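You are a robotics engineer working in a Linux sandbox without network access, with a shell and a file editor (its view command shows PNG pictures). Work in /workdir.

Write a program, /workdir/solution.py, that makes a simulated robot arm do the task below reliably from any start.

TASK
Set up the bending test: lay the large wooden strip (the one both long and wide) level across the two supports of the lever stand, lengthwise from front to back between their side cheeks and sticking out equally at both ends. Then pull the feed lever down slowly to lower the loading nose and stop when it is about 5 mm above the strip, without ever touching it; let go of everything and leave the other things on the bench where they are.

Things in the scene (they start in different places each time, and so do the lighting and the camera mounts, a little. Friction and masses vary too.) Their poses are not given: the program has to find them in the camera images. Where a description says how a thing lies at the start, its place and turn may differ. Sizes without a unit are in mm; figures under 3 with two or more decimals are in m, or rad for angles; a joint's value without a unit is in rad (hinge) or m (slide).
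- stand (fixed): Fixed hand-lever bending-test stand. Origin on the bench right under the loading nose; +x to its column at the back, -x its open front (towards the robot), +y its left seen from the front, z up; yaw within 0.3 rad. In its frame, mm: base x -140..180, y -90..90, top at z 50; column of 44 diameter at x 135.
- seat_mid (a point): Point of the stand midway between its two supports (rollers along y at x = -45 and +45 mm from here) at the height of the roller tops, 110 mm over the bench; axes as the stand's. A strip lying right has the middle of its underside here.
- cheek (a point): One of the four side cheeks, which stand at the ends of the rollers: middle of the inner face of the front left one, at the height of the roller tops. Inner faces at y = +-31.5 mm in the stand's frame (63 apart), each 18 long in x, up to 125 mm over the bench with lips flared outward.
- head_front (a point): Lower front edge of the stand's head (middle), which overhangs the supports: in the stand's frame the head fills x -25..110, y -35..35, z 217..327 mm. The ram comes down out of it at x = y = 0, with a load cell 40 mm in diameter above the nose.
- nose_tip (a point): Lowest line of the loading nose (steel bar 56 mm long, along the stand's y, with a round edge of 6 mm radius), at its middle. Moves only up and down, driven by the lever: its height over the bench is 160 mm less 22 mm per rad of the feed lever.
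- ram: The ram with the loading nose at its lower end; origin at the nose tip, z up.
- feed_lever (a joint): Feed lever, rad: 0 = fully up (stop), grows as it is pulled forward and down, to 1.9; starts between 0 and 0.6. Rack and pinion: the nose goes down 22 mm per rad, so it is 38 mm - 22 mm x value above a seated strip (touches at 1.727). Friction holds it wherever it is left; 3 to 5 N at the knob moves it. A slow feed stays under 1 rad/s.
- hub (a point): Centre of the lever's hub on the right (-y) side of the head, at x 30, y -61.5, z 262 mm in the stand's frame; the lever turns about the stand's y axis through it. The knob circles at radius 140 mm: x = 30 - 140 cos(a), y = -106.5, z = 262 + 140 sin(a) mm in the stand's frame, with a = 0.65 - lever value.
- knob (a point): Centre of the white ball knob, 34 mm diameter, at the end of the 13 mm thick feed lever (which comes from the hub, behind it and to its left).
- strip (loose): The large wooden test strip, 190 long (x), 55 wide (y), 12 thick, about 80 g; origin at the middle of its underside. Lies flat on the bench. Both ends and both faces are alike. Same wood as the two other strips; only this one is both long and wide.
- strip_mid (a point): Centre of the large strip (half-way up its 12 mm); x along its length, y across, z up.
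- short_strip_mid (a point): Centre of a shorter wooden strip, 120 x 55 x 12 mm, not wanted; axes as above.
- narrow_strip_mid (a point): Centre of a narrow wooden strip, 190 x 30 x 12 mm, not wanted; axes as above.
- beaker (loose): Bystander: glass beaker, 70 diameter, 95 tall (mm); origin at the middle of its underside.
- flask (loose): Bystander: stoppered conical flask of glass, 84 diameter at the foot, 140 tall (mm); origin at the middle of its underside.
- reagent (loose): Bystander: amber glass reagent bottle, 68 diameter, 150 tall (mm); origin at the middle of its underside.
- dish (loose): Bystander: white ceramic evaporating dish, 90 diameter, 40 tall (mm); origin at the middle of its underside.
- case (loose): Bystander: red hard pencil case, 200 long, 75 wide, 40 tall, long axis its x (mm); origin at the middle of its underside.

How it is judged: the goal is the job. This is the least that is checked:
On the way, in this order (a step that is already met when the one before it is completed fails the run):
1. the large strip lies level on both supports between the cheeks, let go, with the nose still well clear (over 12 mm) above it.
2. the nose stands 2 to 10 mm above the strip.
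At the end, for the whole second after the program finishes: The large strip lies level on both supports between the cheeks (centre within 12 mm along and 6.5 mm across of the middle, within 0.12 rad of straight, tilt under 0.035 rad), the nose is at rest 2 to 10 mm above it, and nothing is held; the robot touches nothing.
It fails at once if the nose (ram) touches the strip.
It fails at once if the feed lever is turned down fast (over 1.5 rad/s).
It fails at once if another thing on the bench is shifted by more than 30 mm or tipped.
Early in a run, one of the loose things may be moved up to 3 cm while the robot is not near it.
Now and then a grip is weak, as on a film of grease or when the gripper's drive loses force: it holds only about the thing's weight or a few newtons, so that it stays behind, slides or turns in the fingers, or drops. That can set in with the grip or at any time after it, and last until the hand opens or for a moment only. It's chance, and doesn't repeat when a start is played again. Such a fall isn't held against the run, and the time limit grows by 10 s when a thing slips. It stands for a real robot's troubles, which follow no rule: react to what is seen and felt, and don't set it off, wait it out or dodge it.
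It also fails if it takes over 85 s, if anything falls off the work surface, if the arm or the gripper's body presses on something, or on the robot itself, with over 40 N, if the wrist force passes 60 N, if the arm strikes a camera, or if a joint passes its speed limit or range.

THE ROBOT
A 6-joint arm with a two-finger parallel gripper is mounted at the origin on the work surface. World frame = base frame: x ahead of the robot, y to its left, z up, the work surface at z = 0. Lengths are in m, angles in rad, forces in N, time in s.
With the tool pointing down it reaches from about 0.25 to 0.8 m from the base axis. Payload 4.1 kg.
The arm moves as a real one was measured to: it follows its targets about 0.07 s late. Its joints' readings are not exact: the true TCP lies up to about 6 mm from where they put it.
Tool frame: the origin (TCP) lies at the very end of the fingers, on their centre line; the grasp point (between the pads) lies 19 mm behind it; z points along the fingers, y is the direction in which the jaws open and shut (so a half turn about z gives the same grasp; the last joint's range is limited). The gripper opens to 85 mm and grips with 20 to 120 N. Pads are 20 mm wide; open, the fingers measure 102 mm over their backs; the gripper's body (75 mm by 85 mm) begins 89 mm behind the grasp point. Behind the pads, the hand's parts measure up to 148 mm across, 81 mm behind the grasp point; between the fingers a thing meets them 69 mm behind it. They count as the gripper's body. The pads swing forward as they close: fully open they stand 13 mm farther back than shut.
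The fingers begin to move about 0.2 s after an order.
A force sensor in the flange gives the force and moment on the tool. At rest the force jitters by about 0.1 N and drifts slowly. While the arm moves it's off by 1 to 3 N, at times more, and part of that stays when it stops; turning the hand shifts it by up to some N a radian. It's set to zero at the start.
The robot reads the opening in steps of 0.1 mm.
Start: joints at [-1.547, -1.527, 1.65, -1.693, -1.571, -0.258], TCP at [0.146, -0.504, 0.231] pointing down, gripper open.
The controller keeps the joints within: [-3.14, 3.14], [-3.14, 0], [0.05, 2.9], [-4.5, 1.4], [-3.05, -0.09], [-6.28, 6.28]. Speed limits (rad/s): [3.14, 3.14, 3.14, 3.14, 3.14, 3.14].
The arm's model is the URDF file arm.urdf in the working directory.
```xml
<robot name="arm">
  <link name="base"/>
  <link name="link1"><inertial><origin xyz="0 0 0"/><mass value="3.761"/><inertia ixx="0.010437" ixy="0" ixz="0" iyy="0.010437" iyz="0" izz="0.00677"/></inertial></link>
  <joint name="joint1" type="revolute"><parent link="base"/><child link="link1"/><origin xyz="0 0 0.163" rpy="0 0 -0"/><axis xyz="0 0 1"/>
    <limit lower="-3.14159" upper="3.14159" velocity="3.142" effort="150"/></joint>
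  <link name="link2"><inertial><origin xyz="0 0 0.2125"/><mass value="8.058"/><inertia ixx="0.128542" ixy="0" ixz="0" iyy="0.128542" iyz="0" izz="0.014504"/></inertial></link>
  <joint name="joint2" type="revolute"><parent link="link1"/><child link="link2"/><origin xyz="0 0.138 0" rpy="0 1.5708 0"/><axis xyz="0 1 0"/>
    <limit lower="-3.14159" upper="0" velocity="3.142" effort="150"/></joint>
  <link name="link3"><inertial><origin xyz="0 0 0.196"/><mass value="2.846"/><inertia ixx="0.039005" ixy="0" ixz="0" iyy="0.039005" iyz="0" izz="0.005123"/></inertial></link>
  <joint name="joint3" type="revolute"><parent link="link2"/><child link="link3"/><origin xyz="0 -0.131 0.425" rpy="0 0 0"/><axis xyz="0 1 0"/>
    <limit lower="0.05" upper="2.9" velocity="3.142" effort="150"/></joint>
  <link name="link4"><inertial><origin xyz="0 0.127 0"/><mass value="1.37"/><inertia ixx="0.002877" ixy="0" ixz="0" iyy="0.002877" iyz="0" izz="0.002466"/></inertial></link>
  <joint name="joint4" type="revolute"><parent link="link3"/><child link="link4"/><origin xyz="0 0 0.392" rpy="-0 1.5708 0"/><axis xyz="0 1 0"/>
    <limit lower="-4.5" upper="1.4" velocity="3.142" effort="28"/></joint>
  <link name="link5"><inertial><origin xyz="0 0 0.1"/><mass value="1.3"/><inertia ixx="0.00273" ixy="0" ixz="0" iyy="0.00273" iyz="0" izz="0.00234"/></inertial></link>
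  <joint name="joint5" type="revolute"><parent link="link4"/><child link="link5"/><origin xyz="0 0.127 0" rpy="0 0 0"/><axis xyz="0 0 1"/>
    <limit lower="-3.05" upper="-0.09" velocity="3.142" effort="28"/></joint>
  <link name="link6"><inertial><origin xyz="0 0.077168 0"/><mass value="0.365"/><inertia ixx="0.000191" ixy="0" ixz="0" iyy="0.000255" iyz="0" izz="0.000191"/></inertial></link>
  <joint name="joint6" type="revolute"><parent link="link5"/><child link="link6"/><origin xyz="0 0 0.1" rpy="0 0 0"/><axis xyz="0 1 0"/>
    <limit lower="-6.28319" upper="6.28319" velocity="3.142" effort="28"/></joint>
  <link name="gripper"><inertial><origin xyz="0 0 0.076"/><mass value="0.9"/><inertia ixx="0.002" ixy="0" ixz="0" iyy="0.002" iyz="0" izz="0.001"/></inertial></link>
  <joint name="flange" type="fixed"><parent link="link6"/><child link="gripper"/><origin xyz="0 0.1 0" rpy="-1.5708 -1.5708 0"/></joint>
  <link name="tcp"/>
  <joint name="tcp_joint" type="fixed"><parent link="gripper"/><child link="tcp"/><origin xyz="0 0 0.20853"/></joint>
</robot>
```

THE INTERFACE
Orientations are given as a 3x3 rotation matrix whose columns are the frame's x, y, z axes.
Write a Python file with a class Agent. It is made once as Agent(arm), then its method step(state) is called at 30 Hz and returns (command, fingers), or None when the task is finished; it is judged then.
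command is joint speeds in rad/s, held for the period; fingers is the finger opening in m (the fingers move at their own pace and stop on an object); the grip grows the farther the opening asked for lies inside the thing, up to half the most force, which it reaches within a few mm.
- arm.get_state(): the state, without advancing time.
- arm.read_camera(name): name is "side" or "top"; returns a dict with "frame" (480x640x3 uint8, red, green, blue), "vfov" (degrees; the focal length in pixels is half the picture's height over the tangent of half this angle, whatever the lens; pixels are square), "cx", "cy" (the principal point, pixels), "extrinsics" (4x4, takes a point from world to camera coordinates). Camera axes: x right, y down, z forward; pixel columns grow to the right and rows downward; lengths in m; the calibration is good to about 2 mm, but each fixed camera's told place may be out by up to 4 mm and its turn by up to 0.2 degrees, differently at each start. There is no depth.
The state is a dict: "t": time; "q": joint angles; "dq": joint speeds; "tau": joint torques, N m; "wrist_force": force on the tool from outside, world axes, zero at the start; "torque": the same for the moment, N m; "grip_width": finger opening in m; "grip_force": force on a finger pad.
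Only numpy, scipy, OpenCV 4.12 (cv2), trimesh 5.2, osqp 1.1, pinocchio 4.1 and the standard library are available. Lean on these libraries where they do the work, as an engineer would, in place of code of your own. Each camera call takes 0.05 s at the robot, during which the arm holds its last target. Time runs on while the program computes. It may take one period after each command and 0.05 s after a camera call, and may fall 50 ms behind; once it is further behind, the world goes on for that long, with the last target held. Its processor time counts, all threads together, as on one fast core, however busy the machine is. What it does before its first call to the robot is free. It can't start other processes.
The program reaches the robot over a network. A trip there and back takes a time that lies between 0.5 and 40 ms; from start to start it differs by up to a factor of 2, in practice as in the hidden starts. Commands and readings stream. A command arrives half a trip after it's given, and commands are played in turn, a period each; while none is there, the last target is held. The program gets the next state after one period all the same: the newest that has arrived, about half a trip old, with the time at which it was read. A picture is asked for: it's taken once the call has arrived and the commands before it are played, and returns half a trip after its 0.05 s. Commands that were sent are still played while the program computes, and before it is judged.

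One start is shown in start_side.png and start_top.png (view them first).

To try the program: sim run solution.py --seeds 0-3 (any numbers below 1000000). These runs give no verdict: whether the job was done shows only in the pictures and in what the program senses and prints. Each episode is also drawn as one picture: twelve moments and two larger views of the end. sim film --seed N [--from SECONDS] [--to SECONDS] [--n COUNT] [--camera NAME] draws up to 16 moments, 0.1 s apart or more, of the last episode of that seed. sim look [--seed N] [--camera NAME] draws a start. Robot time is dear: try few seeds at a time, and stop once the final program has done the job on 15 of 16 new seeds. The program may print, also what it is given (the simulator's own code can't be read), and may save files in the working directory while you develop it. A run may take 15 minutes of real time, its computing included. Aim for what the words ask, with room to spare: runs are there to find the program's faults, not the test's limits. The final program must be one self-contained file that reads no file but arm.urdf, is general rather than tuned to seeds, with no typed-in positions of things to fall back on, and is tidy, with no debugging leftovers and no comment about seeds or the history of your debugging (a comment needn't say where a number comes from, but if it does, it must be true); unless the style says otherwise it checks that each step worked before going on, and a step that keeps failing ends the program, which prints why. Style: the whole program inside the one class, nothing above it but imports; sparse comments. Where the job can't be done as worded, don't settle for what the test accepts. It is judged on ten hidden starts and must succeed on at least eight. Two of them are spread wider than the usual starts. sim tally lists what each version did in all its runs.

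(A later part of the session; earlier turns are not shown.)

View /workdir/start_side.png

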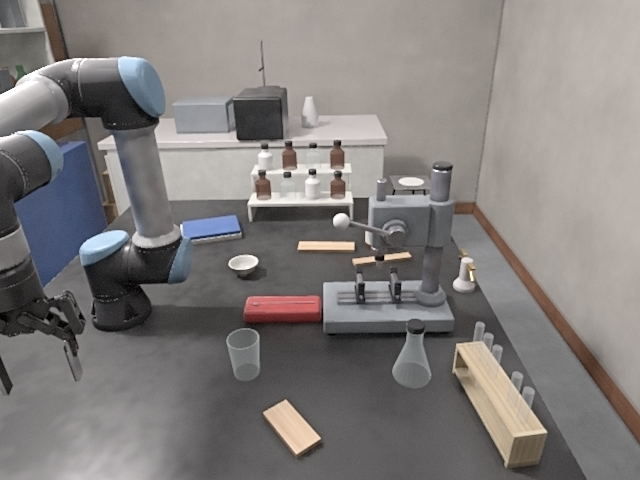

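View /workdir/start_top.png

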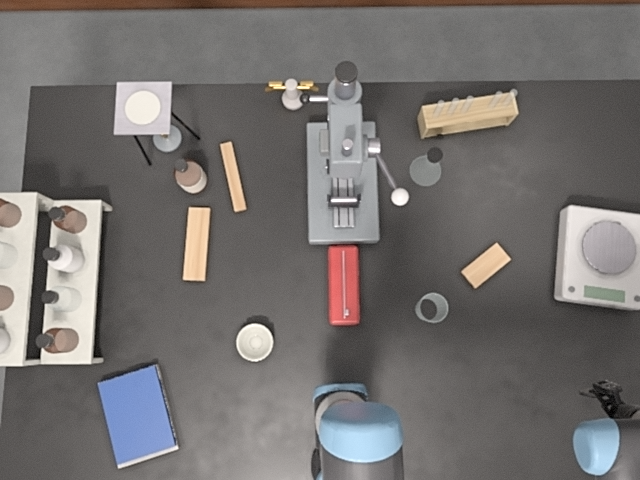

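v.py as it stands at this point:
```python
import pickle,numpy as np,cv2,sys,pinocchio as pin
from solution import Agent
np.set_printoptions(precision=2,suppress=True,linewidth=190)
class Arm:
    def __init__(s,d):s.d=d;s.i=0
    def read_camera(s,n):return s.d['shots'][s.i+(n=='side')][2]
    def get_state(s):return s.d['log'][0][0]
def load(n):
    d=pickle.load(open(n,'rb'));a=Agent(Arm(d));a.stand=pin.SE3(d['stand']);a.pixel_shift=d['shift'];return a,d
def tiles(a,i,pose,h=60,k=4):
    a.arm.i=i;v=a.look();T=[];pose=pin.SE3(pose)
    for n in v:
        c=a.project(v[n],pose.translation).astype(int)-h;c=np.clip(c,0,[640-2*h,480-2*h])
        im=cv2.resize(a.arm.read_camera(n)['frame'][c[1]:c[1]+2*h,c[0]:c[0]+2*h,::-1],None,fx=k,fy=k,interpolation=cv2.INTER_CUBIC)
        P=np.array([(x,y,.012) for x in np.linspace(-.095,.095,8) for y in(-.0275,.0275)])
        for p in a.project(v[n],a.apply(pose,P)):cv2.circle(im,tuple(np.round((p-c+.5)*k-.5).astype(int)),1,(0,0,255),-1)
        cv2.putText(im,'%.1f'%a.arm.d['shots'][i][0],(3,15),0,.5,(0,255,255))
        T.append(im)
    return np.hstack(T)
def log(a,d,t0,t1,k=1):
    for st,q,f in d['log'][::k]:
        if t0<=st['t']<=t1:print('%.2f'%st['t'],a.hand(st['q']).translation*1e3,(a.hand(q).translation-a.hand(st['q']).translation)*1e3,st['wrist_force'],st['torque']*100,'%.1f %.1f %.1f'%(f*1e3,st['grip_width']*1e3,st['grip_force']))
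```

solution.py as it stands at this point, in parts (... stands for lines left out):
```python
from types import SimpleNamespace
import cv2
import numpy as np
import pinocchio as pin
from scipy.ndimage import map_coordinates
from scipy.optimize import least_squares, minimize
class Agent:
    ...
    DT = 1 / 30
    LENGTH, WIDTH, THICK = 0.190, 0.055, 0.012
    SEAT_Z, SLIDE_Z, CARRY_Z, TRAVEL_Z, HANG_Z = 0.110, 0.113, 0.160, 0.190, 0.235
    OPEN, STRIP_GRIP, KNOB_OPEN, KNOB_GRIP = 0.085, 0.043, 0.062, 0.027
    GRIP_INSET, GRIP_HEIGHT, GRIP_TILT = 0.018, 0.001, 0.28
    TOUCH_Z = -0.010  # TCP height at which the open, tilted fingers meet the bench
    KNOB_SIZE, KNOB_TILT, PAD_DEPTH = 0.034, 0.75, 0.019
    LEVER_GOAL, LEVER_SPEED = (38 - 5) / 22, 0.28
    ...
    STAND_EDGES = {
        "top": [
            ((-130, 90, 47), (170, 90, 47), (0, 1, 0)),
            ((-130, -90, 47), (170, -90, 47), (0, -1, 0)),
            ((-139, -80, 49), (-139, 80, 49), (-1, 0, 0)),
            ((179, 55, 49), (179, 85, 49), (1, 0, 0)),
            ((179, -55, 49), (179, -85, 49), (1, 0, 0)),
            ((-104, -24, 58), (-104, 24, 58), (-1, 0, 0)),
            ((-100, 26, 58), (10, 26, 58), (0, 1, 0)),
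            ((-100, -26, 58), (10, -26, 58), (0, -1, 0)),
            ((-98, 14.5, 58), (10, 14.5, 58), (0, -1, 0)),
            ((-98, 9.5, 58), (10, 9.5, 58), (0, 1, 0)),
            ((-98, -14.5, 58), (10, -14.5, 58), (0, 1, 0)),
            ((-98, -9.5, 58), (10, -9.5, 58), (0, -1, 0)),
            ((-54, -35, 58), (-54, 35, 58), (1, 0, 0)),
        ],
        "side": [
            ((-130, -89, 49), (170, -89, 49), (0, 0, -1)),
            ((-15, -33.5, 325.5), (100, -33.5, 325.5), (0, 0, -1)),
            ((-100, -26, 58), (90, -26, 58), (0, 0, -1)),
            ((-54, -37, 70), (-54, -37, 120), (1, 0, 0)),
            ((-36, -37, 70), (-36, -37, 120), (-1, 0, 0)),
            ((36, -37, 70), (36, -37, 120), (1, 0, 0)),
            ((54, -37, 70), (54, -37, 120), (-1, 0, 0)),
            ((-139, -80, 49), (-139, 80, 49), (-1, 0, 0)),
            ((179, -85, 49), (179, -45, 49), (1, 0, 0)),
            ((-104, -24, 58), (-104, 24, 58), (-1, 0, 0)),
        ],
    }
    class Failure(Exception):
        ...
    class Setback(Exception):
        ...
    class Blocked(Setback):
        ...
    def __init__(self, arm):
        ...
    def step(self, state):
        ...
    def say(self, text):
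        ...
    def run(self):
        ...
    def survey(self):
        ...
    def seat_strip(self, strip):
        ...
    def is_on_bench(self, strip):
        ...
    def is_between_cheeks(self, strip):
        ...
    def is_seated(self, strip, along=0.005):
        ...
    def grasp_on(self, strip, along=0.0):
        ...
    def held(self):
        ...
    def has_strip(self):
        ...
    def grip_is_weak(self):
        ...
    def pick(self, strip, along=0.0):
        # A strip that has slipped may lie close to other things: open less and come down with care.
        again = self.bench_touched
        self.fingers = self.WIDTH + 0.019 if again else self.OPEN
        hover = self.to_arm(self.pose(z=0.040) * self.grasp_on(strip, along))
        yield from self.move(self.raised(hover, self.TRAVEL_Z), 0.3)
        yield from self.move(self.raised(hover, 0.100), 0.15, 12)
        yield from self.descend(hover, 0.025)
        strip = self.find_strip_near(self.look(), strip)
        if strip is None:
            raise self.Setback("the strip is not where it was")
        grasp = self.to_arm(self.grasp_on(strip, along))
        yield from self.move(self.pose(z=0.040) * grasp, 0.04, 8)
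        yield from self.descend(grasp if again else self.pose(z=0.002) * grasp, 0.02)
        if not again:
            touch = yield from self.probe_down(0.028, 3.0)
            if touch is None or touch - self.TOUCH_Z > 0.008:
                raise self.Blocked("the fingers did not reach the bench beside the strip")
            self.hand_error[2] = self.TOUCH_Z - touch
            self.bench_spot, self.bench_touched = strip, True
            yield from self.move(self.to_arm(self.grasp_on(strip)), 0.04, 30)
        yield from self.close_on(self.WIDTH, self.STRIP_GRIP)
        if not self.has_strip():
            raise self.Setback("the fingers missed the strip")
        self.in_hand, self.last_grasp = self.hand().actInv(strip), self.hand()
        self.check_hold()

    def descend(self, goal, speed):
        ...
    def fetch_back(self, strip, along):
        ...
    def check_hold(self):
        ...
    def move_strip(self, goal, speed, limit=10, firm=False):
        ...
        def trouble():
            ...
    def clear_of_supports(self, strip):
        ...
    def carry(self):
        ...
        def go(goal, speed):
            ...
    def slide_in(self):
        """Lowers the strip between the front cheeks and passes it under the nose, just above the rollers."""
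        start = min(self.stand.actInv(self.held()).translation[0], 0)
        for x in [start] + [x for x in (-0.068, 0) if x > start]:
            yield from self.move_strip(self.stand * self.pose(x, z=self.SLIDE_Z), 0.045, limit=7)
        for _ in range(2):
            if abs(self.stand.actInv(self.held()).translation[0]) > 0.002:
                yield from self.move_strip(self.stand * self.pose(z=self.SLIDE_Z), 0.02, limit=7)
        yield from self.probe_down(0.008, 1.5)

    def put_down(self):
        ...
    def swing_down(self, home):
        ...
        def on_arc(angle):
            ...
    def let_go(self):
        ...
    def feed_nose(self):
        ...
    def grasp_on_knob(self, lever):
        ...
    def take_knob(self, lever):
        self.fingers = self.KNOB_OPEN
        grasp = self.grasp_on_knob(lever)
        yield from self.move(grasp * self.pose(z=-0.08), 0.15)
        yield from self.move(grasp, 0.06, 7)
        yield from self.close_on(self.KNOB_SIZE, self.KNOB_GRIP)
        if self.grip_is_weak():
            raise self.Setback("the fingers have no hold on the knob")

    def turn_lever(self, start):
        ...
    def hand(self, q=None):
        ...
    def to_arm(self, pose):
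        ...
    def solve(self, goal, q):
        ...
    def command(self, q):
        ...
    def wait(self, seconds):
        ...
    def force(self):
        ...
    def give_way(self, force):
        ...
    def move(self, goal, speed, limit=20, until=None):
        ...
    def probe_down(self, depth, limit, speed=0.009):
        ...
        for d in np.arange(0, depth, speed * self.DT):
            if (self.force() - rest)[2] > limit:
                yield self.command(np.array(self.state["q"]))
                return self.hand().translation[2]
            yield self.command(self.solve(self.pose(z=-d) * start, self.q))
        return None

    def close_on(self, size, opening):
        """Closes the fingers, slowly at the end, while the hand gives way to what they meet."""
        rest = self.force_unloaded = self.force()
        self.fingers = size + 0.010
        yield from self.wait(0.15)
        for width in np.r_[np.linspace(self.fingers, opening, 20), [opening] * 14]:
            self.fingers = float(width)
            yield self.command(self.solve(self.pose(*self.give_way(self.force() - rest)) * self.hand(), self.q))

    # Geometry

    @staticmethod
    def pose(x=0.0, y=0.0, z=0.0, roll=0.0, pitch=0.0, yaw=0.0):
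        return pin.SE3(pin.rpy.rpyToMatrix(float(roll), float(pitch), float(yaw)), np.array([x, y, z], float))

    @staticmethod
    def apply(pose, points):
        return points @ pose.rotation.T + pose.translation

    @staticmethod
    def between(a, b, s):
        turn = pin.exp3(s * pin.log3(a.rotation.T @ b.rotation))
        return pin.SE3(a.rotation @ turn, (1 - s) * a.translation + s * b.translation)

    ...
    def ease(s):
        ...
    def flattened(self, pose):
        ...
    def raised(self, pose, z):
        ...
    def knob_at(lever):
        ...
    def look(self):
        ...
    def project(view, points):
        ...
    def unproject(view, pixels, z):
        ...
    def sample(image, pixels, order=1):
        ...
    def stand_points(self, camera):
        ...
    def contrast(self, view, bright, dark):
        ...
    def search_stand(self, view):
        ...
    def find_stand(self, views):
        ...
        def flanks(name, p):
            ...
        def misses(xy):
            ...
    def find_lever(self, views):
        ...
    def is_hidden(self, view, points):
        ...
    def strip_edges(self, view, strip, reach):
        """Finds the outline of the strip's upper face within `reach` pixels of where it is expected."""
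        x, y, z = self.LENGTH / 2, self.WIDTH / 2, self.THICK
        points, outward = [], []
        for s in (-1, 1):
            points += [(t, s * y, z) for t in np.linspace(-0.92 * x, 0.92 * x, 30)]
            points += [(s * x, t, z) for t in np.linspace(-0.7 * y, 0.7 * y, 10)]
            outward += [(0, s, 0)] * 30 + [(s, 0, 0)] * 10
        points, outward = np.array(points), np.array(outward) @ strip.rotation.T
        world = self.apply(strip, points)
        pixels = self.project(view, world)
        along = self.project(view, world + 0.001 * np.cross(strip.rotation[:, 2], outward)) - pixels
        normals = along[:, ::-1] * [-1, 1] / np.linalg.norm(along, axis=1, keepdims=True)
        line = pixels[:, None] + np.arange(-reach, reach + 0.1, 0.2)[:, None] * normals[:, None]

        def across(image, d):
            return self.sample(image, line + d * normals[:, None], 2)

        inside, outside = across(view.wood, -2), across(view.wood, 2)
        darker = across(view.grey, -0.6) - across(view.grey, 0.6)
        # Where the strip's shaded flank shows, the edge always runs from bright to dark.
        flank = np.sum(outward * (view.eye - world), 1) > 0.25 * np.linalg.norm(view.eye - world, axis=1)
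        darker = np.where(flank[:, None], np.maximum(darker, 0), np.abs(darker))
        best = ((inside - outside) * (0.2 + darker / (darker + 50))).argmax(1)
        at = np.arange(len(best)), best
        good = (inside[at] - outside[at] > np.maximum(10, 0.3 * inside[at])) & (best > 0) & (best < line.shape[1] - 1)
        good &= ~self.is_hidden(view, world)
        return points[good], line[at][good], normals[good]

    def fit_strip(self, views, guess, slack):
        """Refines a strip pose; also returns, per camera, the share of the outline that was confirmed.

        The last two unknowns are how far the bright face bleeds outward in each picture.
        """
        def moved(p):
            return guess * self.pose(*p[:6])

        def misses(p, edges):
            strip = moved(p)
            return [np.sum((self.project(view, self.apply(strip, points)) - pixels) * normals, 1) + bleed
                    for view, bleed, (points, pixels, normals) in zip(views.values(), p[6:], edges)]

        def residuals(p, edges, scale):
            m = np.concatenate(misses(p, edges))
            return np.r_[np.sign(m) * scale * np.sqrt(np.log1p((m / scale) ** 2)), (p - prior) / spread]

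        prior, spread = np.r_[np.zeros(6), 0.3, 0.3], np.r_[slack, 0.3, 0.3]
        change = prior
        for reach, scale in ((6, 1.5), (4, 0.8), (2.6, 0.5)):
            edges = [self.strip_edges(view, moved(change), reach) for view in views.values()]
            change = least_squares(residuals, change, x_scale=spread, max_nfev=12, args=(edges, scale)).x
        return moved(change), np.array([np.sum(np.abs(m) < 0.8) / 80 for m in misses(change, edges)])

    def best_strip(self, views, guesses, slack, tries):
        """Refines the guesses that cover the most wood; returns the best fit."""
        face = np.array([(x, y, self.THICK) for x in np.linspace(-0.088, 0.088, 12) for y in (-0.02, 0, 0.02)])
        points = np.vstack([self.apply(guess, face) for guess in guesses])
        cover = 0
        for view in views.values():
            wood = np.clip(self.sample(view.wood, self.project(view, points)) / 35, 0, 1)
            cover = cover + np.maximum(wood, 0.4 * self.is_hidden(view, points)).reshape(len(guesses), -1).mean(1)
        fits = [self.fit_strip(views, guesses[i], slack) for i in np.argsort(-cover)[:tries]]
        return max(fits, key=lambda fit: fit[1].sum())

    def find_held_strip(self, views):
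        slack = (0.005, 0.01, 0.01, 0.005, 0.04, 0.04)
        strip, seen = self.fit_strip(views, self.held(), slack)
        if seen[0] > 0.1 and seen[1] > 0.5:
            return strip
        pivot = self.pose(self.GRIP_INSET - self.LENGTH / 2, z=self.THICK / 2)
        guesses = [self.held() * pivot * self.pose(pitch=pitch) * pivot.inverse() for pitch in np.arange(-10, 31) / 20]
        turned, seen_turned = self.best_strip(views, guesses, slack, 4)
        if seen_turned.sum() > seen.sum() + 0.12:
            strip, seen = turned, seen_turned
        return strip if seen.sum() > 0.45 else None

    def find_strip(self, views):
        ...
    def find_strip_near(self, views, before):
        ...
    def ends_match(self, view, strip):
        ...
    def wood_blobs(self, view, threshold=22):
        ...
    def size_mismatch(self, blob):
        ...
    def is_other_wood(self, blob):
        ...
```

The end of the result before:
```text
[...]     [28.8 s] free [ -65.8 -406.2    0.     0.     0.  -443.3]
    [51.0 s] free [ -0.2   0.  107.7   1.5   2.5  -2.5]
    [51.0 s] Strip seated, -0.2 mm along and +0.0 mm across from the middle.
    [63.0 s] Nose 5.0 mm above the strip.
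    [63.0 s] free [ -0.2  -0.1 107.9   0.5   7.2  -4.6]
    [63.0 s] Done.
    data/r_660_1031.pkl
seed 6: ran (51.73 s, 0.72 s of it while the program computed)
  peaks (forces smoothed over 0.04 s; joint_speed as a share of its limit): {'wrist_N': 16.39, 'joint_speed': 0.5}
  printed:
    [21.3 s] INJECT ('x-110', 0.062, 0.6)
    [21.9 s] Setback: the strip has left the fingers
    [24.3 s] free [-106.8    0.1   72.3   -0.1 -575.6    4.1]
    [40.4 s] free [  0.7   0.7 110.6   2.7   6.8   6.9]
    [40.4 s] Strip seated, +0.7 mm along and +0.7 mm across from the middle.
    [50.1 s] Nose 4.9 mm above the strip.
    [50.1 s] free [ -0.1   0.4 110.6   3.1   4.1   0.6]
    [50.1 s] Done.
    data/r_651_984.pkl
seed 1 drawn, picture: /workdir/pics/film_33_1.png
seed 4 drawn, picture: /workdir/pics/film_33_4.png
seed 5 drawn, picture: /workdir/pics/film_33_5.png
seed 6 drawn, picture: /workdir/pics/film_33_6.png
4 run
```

```bash
cd /workdir; python - <<'E'
from v import *
a,d=load('data/r_647_1048.pkl');log(a,d,41.8,44.5,5);print();log(a,d,55,57.8,5);print()
def at(t,pose=None):
    i=min(range(0,len(d['shots']),2),key=lambda i:abs(d['shots'][i][0]-t));F={i:r for i,g,r in d['fits']}
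    return tiles(a,i,F[i])
a,d=load('data/r_664_1001.pkl');log(a,d,17.5,21,4);T=[at(17.5),at(18.2),at(19.8)]
cv2.imwrite('pics/a.png',np.vstack(T))
E
```

View /workdir/pics/a.png

```text
41.83 [476.91 381.43  -0.19] [-0.01  0.04 -0.01] [0.14 3.58 1.83] [-18.6   45.16   0.33] 52.3 60.6 0.3
42.00 [477.02 381.53  -0.  ] [-0.14 -0.06 -0.14] [-1.34  3.43  7.18] [-24.03  52.37  -6.86] 46.5 55.0 10.3
42.17 [477.23 381.81   0.98] [-0.56 -0.4  -0.62] [-4.    2.96 12.05] [-38.98  76.53 -14.8 ] 43.0 50.9 60.0
42.33 [476.65 381.47   0.43] [ 0.02 -0.05 -0.05] [0.56 4.36 0.85] [ 6.36 46.48 11.82] 43.0 54.8 3.2
42.50 [476.66 381.46   0.4 ] [ 0.01 -0.04 -0.02] [0.41 4.28 1.13] [ 4.41 46.94 11.82] 43.0 54.8 2.7
42.79 [476.67 381.47   0.41] [ 0.   -0.05 -0.02] [0.18 4.29 1.09] [ 4.47 47.45 11.56] 43.0 54.8 3.0
42.96 [476.67 381.47   0.41] [ 0.   -0.05 -0.02] [0.3  4.27 1.15] [ 4.58 47.63 11.12] 43.0 54.8 3.0
43.24 [476.61 381.42   0.53] [ 0.06 -0.01  1.51] [0.24 4.21 0.5 ] [ 6.37 47.23 12.76] 43.0 54.8 3.1
43.41 [476.65 381.42   3.19] [ 0.02 -0.01  1.19] [0.52 3.92 0.57] [-2.37 46.99  8.69] 43.0 54.7 3.0
43.58 [476.71 381.45   4.43] [-0.04 -0.03 -0.05] [1.23 3.88 0.35] [ 4.34 39.9   9.62] 43.0 54.7 3.0
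43.74 [476.71 381.45   4.43] [-0.03 -0.03 -0.05] [1.08 4.05 0.43] [ 3.96 40.04  9.67] 75.0 54.7 3.0
43.91 [476.69 381.42   4.4 ] [-0.01 -0.01 -0.02] [0.86 3.63 0.48] [-1.62 46.1   6.52] 75.0 61.9 0.0
44.08 [476.67 381.42   4.39] [-0.   -0.   -0.01] [0.89 3.65 0.47] [-1.92 44.74  6.67] 75.0 74.9 0.0
44.24 [476.67 381.42   4.38] [-0.14  0.    0.49] [0.96 3.74 0.69] [-2.14 45.73  5.82] 75.0 75.0 0.0
44.41 [475.28 381.28   8.29] [-2.86  0.24 10.88] [ 0.53  3.72 -0.42] [-0.9  46.35  5.98] 75.0 75.0 0.0

55.08 [480.47 388.5   -0.18] [-0.02  0.04 -0.01] [0.77 3.64 0.77] [-15.22  48.4    2.5 ] 56.9 65.0 0.2
55.24 [480.47 388.5   -0.19] [-0.02  0.04 -0.  ] [0.9  3.63 0.79] [-19.68  45.95   1.37] 51.1 59.5 0.3
55.41 [480.69 388.68   0.23] [-0.28 -0.14 -0.31] [-1.89  3.1   8.32] [-28.62  62.07  -6.12] 45.3 54.0 20.8
55.58 [480.66 388.76   0.89] [-0.44 -0.25 -0.51] [1.61 6.42 3.68] [59.53  5.24 46.84] 43.0 50.5 60.2
55.74 [480.2  388.56   0.41] [ 0.02 -0.04 -0.03] [0.53 4.44 1.2 ] [ 3.46 46.25 10.54] 43.0 54.9 1.5
55.91 [480.22 388.56   0.41] [ 0.   -0.04 -0.02] [0.49 4.4  1.12] [ 3.62 47.6  11.7 ] 43.0 54.8 2.5
56.20 [480.22 388.56   0.41] [ 0.   -0.04 -0.02] [0.54 4.69 1.17] [ 3.46 47.17 11.96] 43.0 54.8 2.6
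56.37 [480.21 388.56   0.4 ] [ 0.   -0.04 -0.02] [0.48 4.52 1.3 ] [ 3.7  46.91 12.19] 43.0 54.8 2.6
56.65 [480.16 388.53   0.84] [ 0.06 -0.01  1.9 ] [0.75 4.44 0.42] [ 5.71 46.14 12.58] 43.0 54.8 2.6
56.82 [480.22 388.53   3.74] [-0.   -0.01  0.64] [0.47 3.79 0.63] [-3.89 45.84  8.32] 43.0 54.8 2.6
56.98 [480.25 388.55   4.44] [-0.03 -0.03 -0.05] [0.18 4.19 0.91] [ 3.55 38.66  8.65] 43.0 54.7 2.6
57.15 [480.25 388.55   4.43] [-0.03 -0.03 -0.05] [0.25 4.1  1.01] [ 1.98 39.81  8.63] 75.0 54.7 2.6
57.32 [480.22 388.52   4.4 ] [-0.01 -0.01 -0.01] [0.25 4.   0.68] [-2.84 46.32  6.3 ] 75.0 66.9 0.0
57.48 [480.22 388.53   4.4 ] [-0.   -0.01 -0.01] [0.2  4.08 0.8 ] [-2.16 46.36  7.01] 75.0 75.0 0.0
57.65 [480.22 388.52   4.4 ] [-0.56 -0.    1.91] [0.14 4.17 0.93] [-2.13 43.89  7.26] 75.0 75.0 0.0

17.52 [479.59  45.7  129.77] [ 0.12 -0.06 -0.  ] [ 2.21 -0.21 -0.18] [21.86 84.06  1.46] 43.0 54.5 6.2
17.87 [479.77  45.59 129.26] [-0.42 -0.02 -3.03] [ 2.16 -0.36  0.56] [20.08 78.11  2.22] 43.0 54.5 6.2
18.00 [479.26  45.56 125.33] [-0.17 -0.03 -1.72] [ 1.57 -0.31 -0.88] [23.94 91.51  2.4 ] 43.0 54.5 6.2
18.13 [478.9   45.59 123.4 ] [ 0.2  -0.06  0.21] [ 2.02 -0.65 -0.21] [24.09 90.68  3.16] 43.0 54.5 6.2
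18.49 [479.02  45.54 123.51] [ 0.49 -0.13  0.1 ] [ 2.03 -1.1  -0.36] [23.26 92.02  1.62] 43.0 54.5 6.2
18.62 [479.99  45.28 123.45] [ 2.85 -0.73  0.09] [ 1.58 -0.78 -0.45] [24.44 96.35  0.69] 43.0 54.5 6.2
18.76 [483.95  44.27 123.45] [ 5.1  -1.33 -0.02] [ 1.19 -0.11  0.22] [24.92 96.32  0.58] 43.0 54.5 6.2
18.89 [490.63  42.55 123.34] [ 6.67 -1.75 -0.05] [ 1.31 -1.44  0.15] [22.46 95.    1.52] 43.0 54.5 6.2
19.02 [499.12  40.34 123.17] [ 7.35 -1.92 -0.06] [ 1.41 -0.33 -0.23] [23.04 94.76  0.8 ] 43.0 54.5 6.2
19.16 [508.29  37.95 122.99] [ 7.04 -1.82 -0.03] [ 2.07 -0.12 -0.33] [24.13 92.66  1.95] 43.0 54.5 6.2
19.29 [516.88  35.72 122.81] [ 5.8  -1.5   0.01] [ 2.29 -0.77 -0.68] [23.9  92.53  1.06] 43.0 54.5 6.2
19.43 [523.75  33.92 122.68] [ 3.78 -0.96  0.06] [ 1.3  -0.73 -0.48] [23.86 91.53  1.53] 43.0 54.5 6.2
19.56 [527.97  32.83 122.59] [ 1.25 -0.3   0.12] [ 1.89 -0.19 -0.33] [25.44 91.58  1.45] 43.0 54.5 6.2
19.69 [529.13  32.53 122.58] [ 0.09 -0.    0.13] [ 1.42 -0.34 -0.4 ] [25.64 94.72  0.96] 43.0 54.5 6.2
20.05 [529.16  32.52 122.61] [ 0.38 -0.08  0.06] [ 1.42 -0.04 -0.6 ] [24.01 94.45 -1.23] 43.0 54.5 6.2
20.18 [529.9   32.35 122.55] [ 2.15 -0.58 -0.18] [ 1.23 -0.09 -0.1 ] [26.8  98.76  1.33] 43.0 54.5 6.2
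20.32 [532.9   31.56 122.19] [ 3.97 -1.07 -0.4 ] [ 1.52 -0.88 -0.14] [24.51 97.24  0.82] 43.0 54.5 6.2
20.45 [538.16  30.16 121.59] [ 5.49 -1.48 -0.6 ] [1.82 0.03 0.05] [26.87 96.25  2.06] 43.0 54.5 6.2
20.58 [543.08  28.81 120.59] [-1.68  0.47  0.5 ] [ 3.37 -1.75  0.12] [11.68 53.96 -0.62] 43.0 54.5 6.2
20.72 [541.47  29.28 121.1 ] [-0.06  0.01 -0.01] [ 1.96 -0.83  0.13] [20.06 76.37  0.  ] 43.0 54.5 6.2
20.85 [541.28  29.32 121.11] [-1.3   0.34  0.02] [ 1.97 -0.81  0.21] [19.15 71.79  0.47] 43.0 54.5 6.2
20.98 [539.26  29.83 121.15] [-3.48  0.93  0.1 ] [ 2.15 -0.55  0.19] [18.94 69.73  0.52] 43.0 54.5 6.2
```

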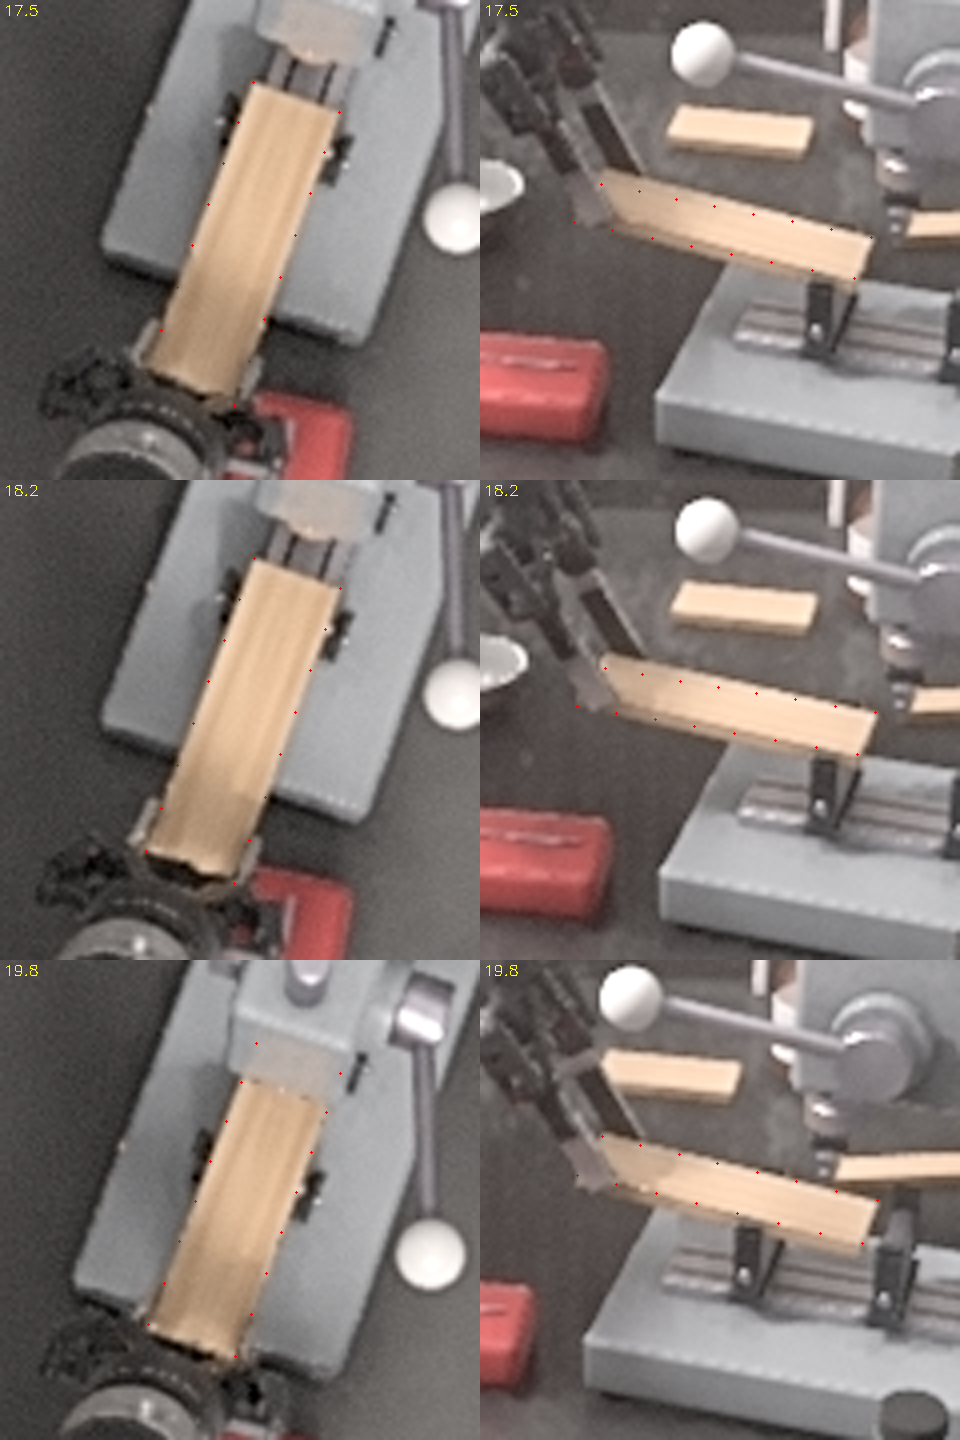

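```bash
cd /workdir; python - <<'E'
s=open('solution.py').read()
def rep(a,b):
    global s
    assert a in s,a
    s=s.replace(a,b)
def swap(a,b,new):
    global s
    i=s.index(a); j=s.index(b,i); s=s[:i]+new+s[j:]
rep('''        if seen[0] > 0.1 and seen[1] > 0.5:
            return strip
''','')
rep('''    def find_held_strip(self, views):
''','''    def find_held_strip(self, views):
        """Finds the strip where it is expected in the hand, or turned about the pads."""
''')
rep('for pitch in np.arange(-10, 31) / 20]','for pitch in np.arange(-12, 41) / 25]')
rep('seen.sum() + 0.12','seen.sum() + 0.09')
swap('''            yield from self.move_strip(self.stand * self.pose(x, z=self.SLIDE_Z), 0.045''','        yield from self.probe_down(0.008','''            goal = self.stand * self.pose(x, z=self.SLIDE_Z)
            for _ in range(3):
                yield from self.move_strip(goal, 0.045, limit=7)
                miss = self.apply(goal.actInv(self.held()), ends) - ends
                if np.abs(miss).max() < 0.0022:
                    break
''')
rep('''        start = min(self.stand.actInv(self.held()).translation[0], 0)
''','''        start = min(self.stand.actInv(self.held()).translation[0], 0)
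        ends = np.array([[-self.LENGTH / 2, 0, 0], [self.LENGTH / 2, 0, 0]])
''')
swap('    def close_on','    # Geometry','''    def close_on(self, size, opening):
        """Closes the fingers slowly while the hand gives way to what they meet; a weak grip is taken anew."""
        rest = self.force_unloaded = self.force()
        for _ in range(3):
            self.fingers = size + 0.010
            yield from self.wait(0.15)
            for width in np.r_[np.linspace(self.fingers, opening, 20), [opening] * 14]:
                self.fingers = float(width)
                yield self.command(self.solve(self.pose(*self.give_way(self.force() - rest)) * self.hand(), self.q))
            if not self.grip_is_weak():
                return
            empty = self.state["grip_width"] < opening + 0.002
            self.fingers = size + 0.019
            yield from self.wait(0.5)
            if empty:
                break
        raise self.Setback("the fingers got no firm hold")

''')
rep('''        if self.grip_is_weak():
            raise self.Setback("the fingers have no hold on the knob")
''','')
rep('"the fingers missed the strip"','"the fingers closed on something other than the strip"')
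open('solution.py','w').write(s)
E
python - <<'E'
from v import *
import time
np.set_printoptions(precision=1)
for n,t0,t1 in(('data/r_664_1001.pkl',10,20),('data/r_647_1048.pkl',68,81),('data/r_644_1003.pkl',9,14.9),('data/r_651_984.pkl',13,21.5)):
  a,d=load(n);F={i:r for i,g,r in d['fits'] if t0<d['shots'][i][0]<t1};print(n)
  for i in F:
    a.arm.i=i;a.q=d['shots'][i][3]
    if a.in_hand is None:a.in_hand=a.hand().actInv(pin.SE3(F[i]))
    t=time.time();s=a.find_held_strip(a.look());a.in_hand=a.hand().actInv(s);r=a.stand.actInv(s)
    print('%.1f'%d['shots'][i][0],r.translation*1e3,pin.rpy.matrixToRpy(r.rotation)*1e3,s.actInv(a.hand()).translation*1e3,round(time.time()-t,2))
E
```

```text
data/r_664_1001.pkl
11.6 [ -50.6 -329.8   -1.4] [  0.1  -6.2 775.5] [-78.   -1.4   2.7] 0.11
12.3 [ -51.1 -329.2   32.6] [  0.   -3.5 776.6] [-78.   -2.1   3.5] 0.11
13.4 [ -51.2 -329.1  160.5] [  0.    2.3 780.2] [-78.1  -2.    2.6] 0.13
15.3 [-135.3 -158.1  162.8] [ 0.7  1.8 -7.8] [-74.7  -4.4  -0.3] 0.12
16.7 [-131.1    1.5  132.3] [  7.3 206.6  25. ] [-72.   -4.2  -1.3] 0.13
17.5 [-120.     0.4  116. ] [ 1.4 47.7  2.4] [-70.7  -4.5  10.6] 0.14
18.2 [-119.9    0.1  113.2] [ 1.5 11.3  1. ] [-70.9  -4.5   9.6] 0.15
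19.8 [-68.2  -0.  114.8] [ 1.1 86.1 -5.8] [-71.1  -4.9   1.8] 0.14
data/r_647_1048.pkl
69.3 [ 13.5 363.    2. ] [   1.5   -4.5 -296.7] [-78.3  -7.2  -1.1] 0.11
70.1 [ 12.8 362.3  35.4] [   2.2    6.7 -296.5] [-77.9  -6.3  -0.3] 0.13
71.2 [ 12.4 362.8 159. ] [   2.6    5.9 -299.6] [-77.3  -7.    0.7] 0.12
73.3 [-127.7  159.1  161.2] [ 1.7  1.3 -0.2] [-81.6  -6.1  -0.6] 0.11
74.8 [-126.2   -0.5  145.1] [1.  0.  0.2] [-82.4  -5.6   0.3] 0.1
75.4 [-117.9   -0.1  131.1] [ 0.9  1.  -0.9] [-82.5  -5.6   0.2] 0.1
76.1 [-117.8   -0.1  113. ] [ 0.9 -0.9  0.4] [-82.6  -5.5   0.2] 0.1
77.5 [-68.9   0.3 112.7] [ 1.1  0.2 -2.7] [-81.7  -6.    0.4] 0.11
79.4 [  1.1   0.8 112.9] [ 0.7 -1.5  1. ] [-82.7  -6.8   0.6] 0.1
data/r_644_1003.pkl
10.5 [-135.4  363.1   -5.9] [  4.3   3.5 -64.2] [-78.9  -9.7   6.5] 0.09
11.3 [-135.5  363.4   23.6] [  3.8   5.  -67.5] [-78.8 -10.2  11.9] 0.13
12.5 [-135.5  363.   164.2] [  4.4  11.6 -67.4] [-78.8  -9.8   7.3] 0.11
14.2 [-131.7  156.9  165.6] [3.1 4.4 2.5] [-79.2  -6.6   1.2] 0.15
data/r_651_984.pkl
14.5 [-180.8  380.9   -0.8] [  0.1  15.1 250.3] [-78.7  -3.9   0. ] 0.14
15.4 [-181.6  379.8   34.5] [  0.7   8.1 250.6] [-77.6  -3.    0.3] 0.11
16.5 [-181.   382.2  152.7] [  2.7  25.3 248.4] [-79.   -5.4   6.3] 0.14
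18.1 [-132.9  158.1  167.8] [  0.3 -19.    0.3] [-78.1  -3.5   0. ] 0.09
19.6 [-126.    -0.6  146.7] [ 0.3 -8.3 -2.1] [-79.1  -3.1   0.1] 0.14
20.2 [-118.1    0.2  131. ] [0.2 2.3 0.8] [-79.   -3.2  -0.1] 0.12
20.9 [-117.9   -0.   113.1] [0.2 2.1 0.6] [-79.2  -3.1  -0.3] 0.11
```

```bash
cd /workdir; python - <<'E'
from v import *
np.set_printoptions(precision=1)
a,d=load('data/r_664_1001.pkl');F={i:r for i,g,r in d['fits'] if 17<d['shots'][i][0]<19};T=[]
for i in F:
    a.arm.i=i;a.q=d['shots'][i][3];v=a.look();g=pin.SE3(F[i]);R=[]
    for p in(0,.06):
        s,seen=a.fit_strip(v,g*a.pose(.08)*a.pose(pitch=p)*a.pose(-.08),(0.005,0.01,0.01,0.005,0.04,0.04));r=a.stand.actInv(s)
        print(r.translation*1e3,pin.rpy.matrixToRpy(r.rotation)*1e3,s.actInv(a.hand()).translation*1e3,seen*100)
        c=a.project(v['side'],s.translation).astype(int)-[60,30]
        im=cv2.resize(a.arm.read_camera('side')['frame'][c[1]:c[1]+60,c[0]:c[0]+120,::-1],None,fx=6,fy=6,interpolation=2)
        for q in a.strip_edges(v['side'],s,4)[1]:cv2.circle(im,tuple(np.round((q-c+.5)*6-.5).astype(int)),2,(0,0,255),-1)
        R.append(im)
    T.append(np.hstack(R))
cv2.imwrite('pics/a.png',np.vstack(T))
print('logged');
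for i,g,r in d['fits']:
    if i==min(F) and g is not None:print([np.r_[a.stand.actInv(pin.SE3(x)).translation[2],pin.rpy.matrixToRpy(x[:3,:3])[1]]*1e3 for x in(g,r)])
E
```

View /workdir/pics/a.png

```text
[-120.     0.4  116.1] [ 1.4 53.1  4. ] [-70.7  -4.4  10.1] [71.2 42.5]
[-120.1    0.2  120.9] [  1.6 114.9   6.2] [-70.6  -4.1   1. ] [71.2 50. ]
[-119.9    0.1  113.1] [ 1.3 11.8  1.7] [-70.9  -4.5   9.7] [71.2 43.8]
[-120.2   -0.2  117.9] [ 1.2 76.6  2.7] [-70.7  -4.2   0.3] [71.2 51.2]
logged
[array([131.,  -0.]), array([116. ,  47.3])]
[array([119.6, 150. ]), array([121.7, 127.7])]
[array([123.3, 100. ]), array([120.5, 110.5])]
[array([115.8, 200. ]), array([122.2, 137.6])]
[array([127.2,  50. ]), array([116.7,  57. ])]
```

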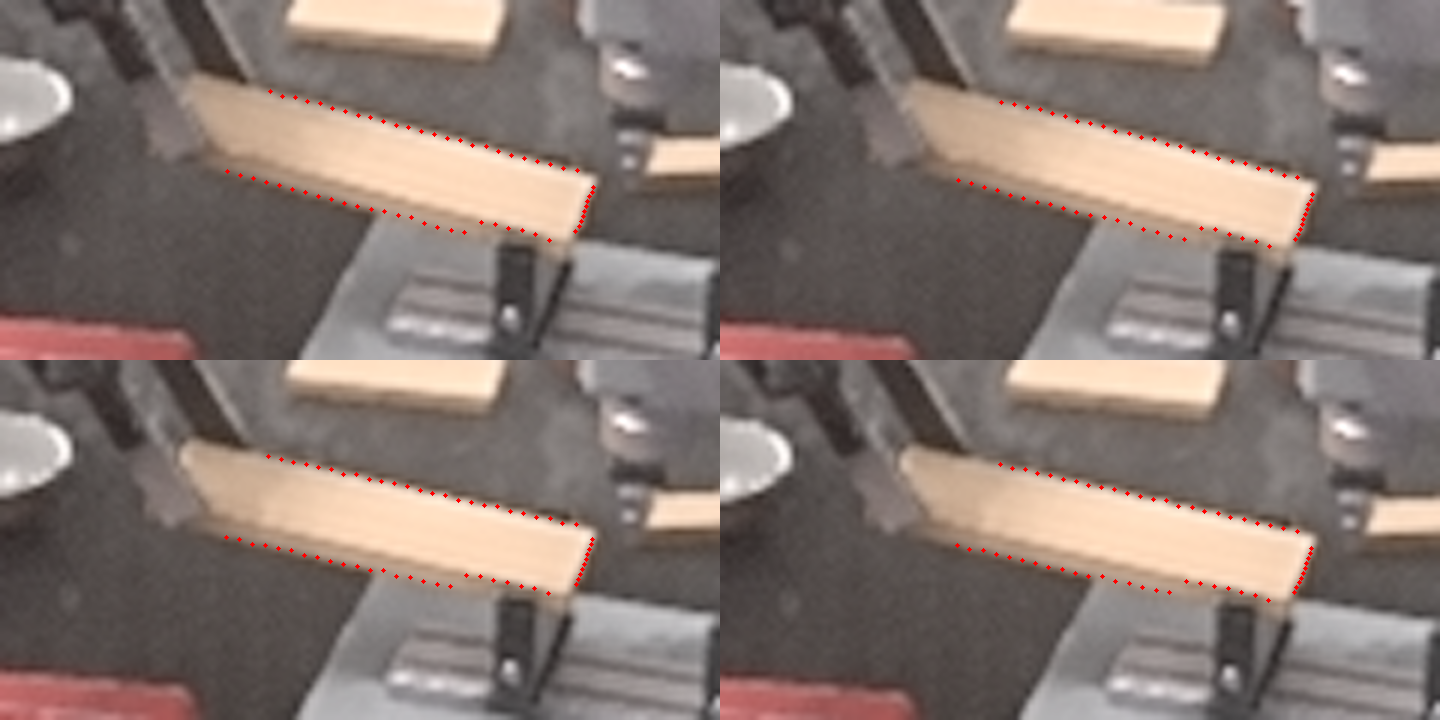

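```bash
cd /workdir; python - <<'E'
s=open('solution.py').read()
def rep(a,b):
    global s
    assert a in s,a
    s=s.replace(a,b)
def swap(a,b,new):
    global s
    i=s.index(a); j=s.index(b,i); s=s[:i]+new+s[j:]
rep('line[at][good], normals[good]','line[at][good], normals[good], flank[good]')
swap('        def misses(p, edges):','        prior, spread','''        def misses(p, edges):
            # Where a flank shows, the edge found may be its upper or its lower one.
            strip, result = moved(p), []
            for view, bleed, (points, pixels, normals, flank) in zip(views.values(), p[6:], edges):
                both = self.apply(strip, np.array([points, points * [1, 1, 0]]))
                upper, lower = np.sum((self.project(view, both) - pixels) * normals, 2) + bleed
                result.append(np.where(flank & (np.abs(lower) + 0.5 < np.abs(upper)), lower, upper))
            return result

        def residuals(p, edges, scale, flank_weight):
            m = np.concatenate(misses(p, edges))
            weight = np.where(np.concatenate([flank for *_, flank in edges]), flank_weight, 1)
            return np.r_[weight * np.sign(m) * scale * np.sqrt(np.log1p((m / scale) ** 2)), (p - prior) / spread]

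''')
rep('for reach, scale in ((6, 1.5), (4, 0.8), (2.6, 0.5)):','for reach, *weighting in ((6, 1.5, 0.4), (4, 0.8, 0.5), (2.6, 0.5, 0.9)):')
rep('args=(edges, scale)','args=(edges, *weighting)')
open('solution.py','w').write(s)
E
python - <<'E'
from v import *
import time
np.set_printoptions(precision=1)
for n,t0,t1 in(('data/r_664_1001.pkl',10,20),('data/r_672_962.pkl',22,30),('data/r_644_1003.pkl',9,14.9),('data/r_651_984.pkl',13,21.5)):
  a,d=load(n);F={i:r for i,g,r in d['fits'] if t0<d['shots'][i][0]<t1};print(n)
  for i in F:
    a.arm.i=i;a.q=d['shots'][i][3]
    if a.in_hand is None:a.in_hand=a.hand().actInv(pin.SE3(F[i]))
    t=time.time();s=a.find_held_strip(a.look());a.in_hand=a.hand().actInv(s);r=a.stand.actInv(s)
    print('%.1f'%d['shots'][i][0],r.translation*1e3,pin.rpy.matrixToRpy(r.rotation)*1e3,s.actInv(a.hand()).translation*1e3,round(time.time()-t,2))
E
sed 's/^VERB=True/VERB=False/' devtail.py | cat solution.py - > dev.py; sim run dev.py --seeds 20-25 | grep -v drawn
```

```text
data/r_664_1001.pkl
11.6 [ -50.5 -329.7   -1.4] [  0.   -6.  774.9] [-78.1  -1.5   2.7] 0.13
12.3 [ -51.1 -329.2   32.5] [ -0.1  -4.8 776.7] [-78.1  -2.1   3.7] 0.15
13.4 [ -51.2 -329.2  160.5] [  0.1   1.4 778. ] [-78.   -2.1   2.6] 0.14
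15.3 [-135.3 -158.1  162.9] [ 0.8  1.9 -8. ] [-74.7  -4.4  -0.3] 0.15
16.7 [-131.3    1.6  131.4] [  0.3 169.9  14. ] [-71.9  -5.1   2.3] 0.15
17.5 [-120.     0.2  120.8] [ -4.  100.6   0. ] [-70.6  -4.5   2.1] 0.15
18.2 [-120.2   -0.2  118.3] [-4.  79.4  1.7] [-70.7  -4.3  -0.3] 0.15
19.8 [-68.6  -0.1 115. ] [ -4.3 102.2   0. ] [-70.6  -4.4   0.5] 0.15
data/r_672_962.pkl
22.1 [-163.4   -0.7   49.9] [ 165.  -157.6    1. ] [-78.1   1.4   0.6] 0.16
22.8 [-162.9   -0.2   87.7] [ 163.4 -155.9    2. ] [-79.    0.5  -2.1] 0.18
23.6 [-164.4    0.5  163.5] [ 162.6 -157.9    0.4] [-78.3  -1.2  -6.8] 0.2
24.3 [-130.6   -0.4  152.4] [  1.4 -11.4   3.8] [-79.6  -0.4   1.7] 0.17
25.2 [-119.8   -0.8  127.7] [  3.1 -17.3   2.7] [-79.1  -0.2  -1. ] 0.16
26.0 [-120.    -0.4  110.4] [  4.4 -34.3   2.8] [-78.9  -0.2  -1.7] 0.18
27.5 [-66.3   0.5 110.7] [  5.3 -13.2  10.9] [-80.8  -0.1  -2.8] 0.19
29.3 [ -0.8   0.8 110. ] [ 7.1  4.8 -3.4] [-80.3  -1.3  -2.5] 0.17
data/r_644_1003.pkl
10.5 [-135.4  363.1   -5.8] [  4.3   2.  -65. ] [-78.9  -9.7   6.5] 0.13
11.3 [-135.5  363.4   23.6] [  3.8   3.3 -68.2] [-78.7 -10.3  12. ] 0.18
12.5 [-135.6  363.   164.3] [  4.4  10.7 -68.2] [-78.6  -9.9   7.2] 0.17
14.2 [-131.7  157.   165.2] [ 3.3 -0.2  1.8] [-79.2  -6.7   2. ] 0.17
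data/r_651_984.pkl
14.5 [-180.6  380.9   -0.7] [  0.1  14.7 249.7] [-78.9  -4.   -0. ] 0.2
15.4 [-181.7  379.7   34.5] [  0.7   7.6 250.1] [-77.5  -3.1   0.3] 0.16
16.5 [-182.4  380.2  159.2] [  0.9  -6.9 241.5] [-76.9  -4.3   2.3] 0.14
18.1 [-132.9  158.   167.7] [ -1.5 -23.1  -0.7] [-78.1  -3.6   0.4] 0.13
19.6 [-126.1   -0.6  146.6] [-1.5 -9.4 -1.5] [-79.   -3.    0.2] 0.13
20.2 [-118.1    0.2  131. ] [-1.6  2.9  1. ] [-79.   -3.2  -0.2] 0.14
20.9 [-117.9   -0.   113.1] [-1.6  2.   0.4] [-79.2  -3.1  -0.3] 0.13
seed 20: ran (39.62 s, 1.11 s of it while the program computed)
  peaks (forces smoothed over 0.04 s; joint_speed as a share of its limit): {'wrist_N': 18.2, 'joint_speed': 0.49}
  printed:
    [26.9 s] Strip seated, -0.2 mm along and +0.9 mm across from the middle.
    [38.0 s] Nose 4.9 mm above the strip.
    [38.0 s] Done.
    data/r_640_991.pkl
seed 21: ran (38.97 s, 1.36 s of it while the program computed)
  peaks (forces smoothed over 0.04 s; joint_speed as a share of its limit): {'wrist_N': 14.29, 'joint_speed': 0.48}
  printed:
    [23.9 s] Setback: the strip is not to be seen in the hand
    [27.0 s] Strip seated, -2.2 mm along and -0.2 mm across from the middle.
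    [37.4 s] Nose 4.8 mm above the strip.
    [37.4 s] Done.
    data/r_650_1051.pkl
seed 22: ran (40.58 s, 1.03 s of it while the program computed)
  peaks (forces smoothed over 0.04 s; joint_speed as a share of its limit): {'wrist_N': 15.28, 'joint_speed': 0.5}
  printed:
    [27.9 s] Strip seated, -0.2 mm along and +0.4 mm across from the middle.
    [39.0 s] Nose 4.9 mm above the strip.
    [39.0 s] Done.
    data/r_669_995.pkl
seed 23: ran (39.85 s, 1.41 s of it while the program computed)
  peaks (forces smoothed over 0.04 s; joint_speed as a share of its limit): {'wrist_N': 15.02, 'joint_speed': 0.5}
  printed:
    [27.8 s] Strip seated, -0.2 mm along and -0.2 mm across from the middle.
    [38.3 s] Nose 4.6 mm above the strip.
    [38.3 s] Done.
    data/r_654_1011.pkl
seed 24: ran (38.05 s, 0.97 s of it while the program computed)
  peaks (forces smoothed over 0.04 s; joint_speed as a share of its limit): {'wrist_N': 16.52, 'joint_speed': 0.42}
  printed:
    [25.9 s] Strip seated, -0.6 mm along and +0.2 mm across from the middle.
    [36.5 s] Nose 4.7 mm above the strip.
    [36.5 s] Done.
    data/r_603_1030.pkl
seed 25: ran (38.75 s, 1.07 s of it while the program computed)
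  peaks (forces smoothed over 0.04 s; joint_speed as a share of its limit): {'wrist_N': 13.4, 'joint_speed': 0.29}
  printed:
    [24.9 s] Strip seated, -0.8 mm along and +0.3 mm across from the middle.
    [37.2 s] Nose 4.8 mm above the strip.
    [37.2 s] Done.
    data/r_666_961.pkl
6 run
```

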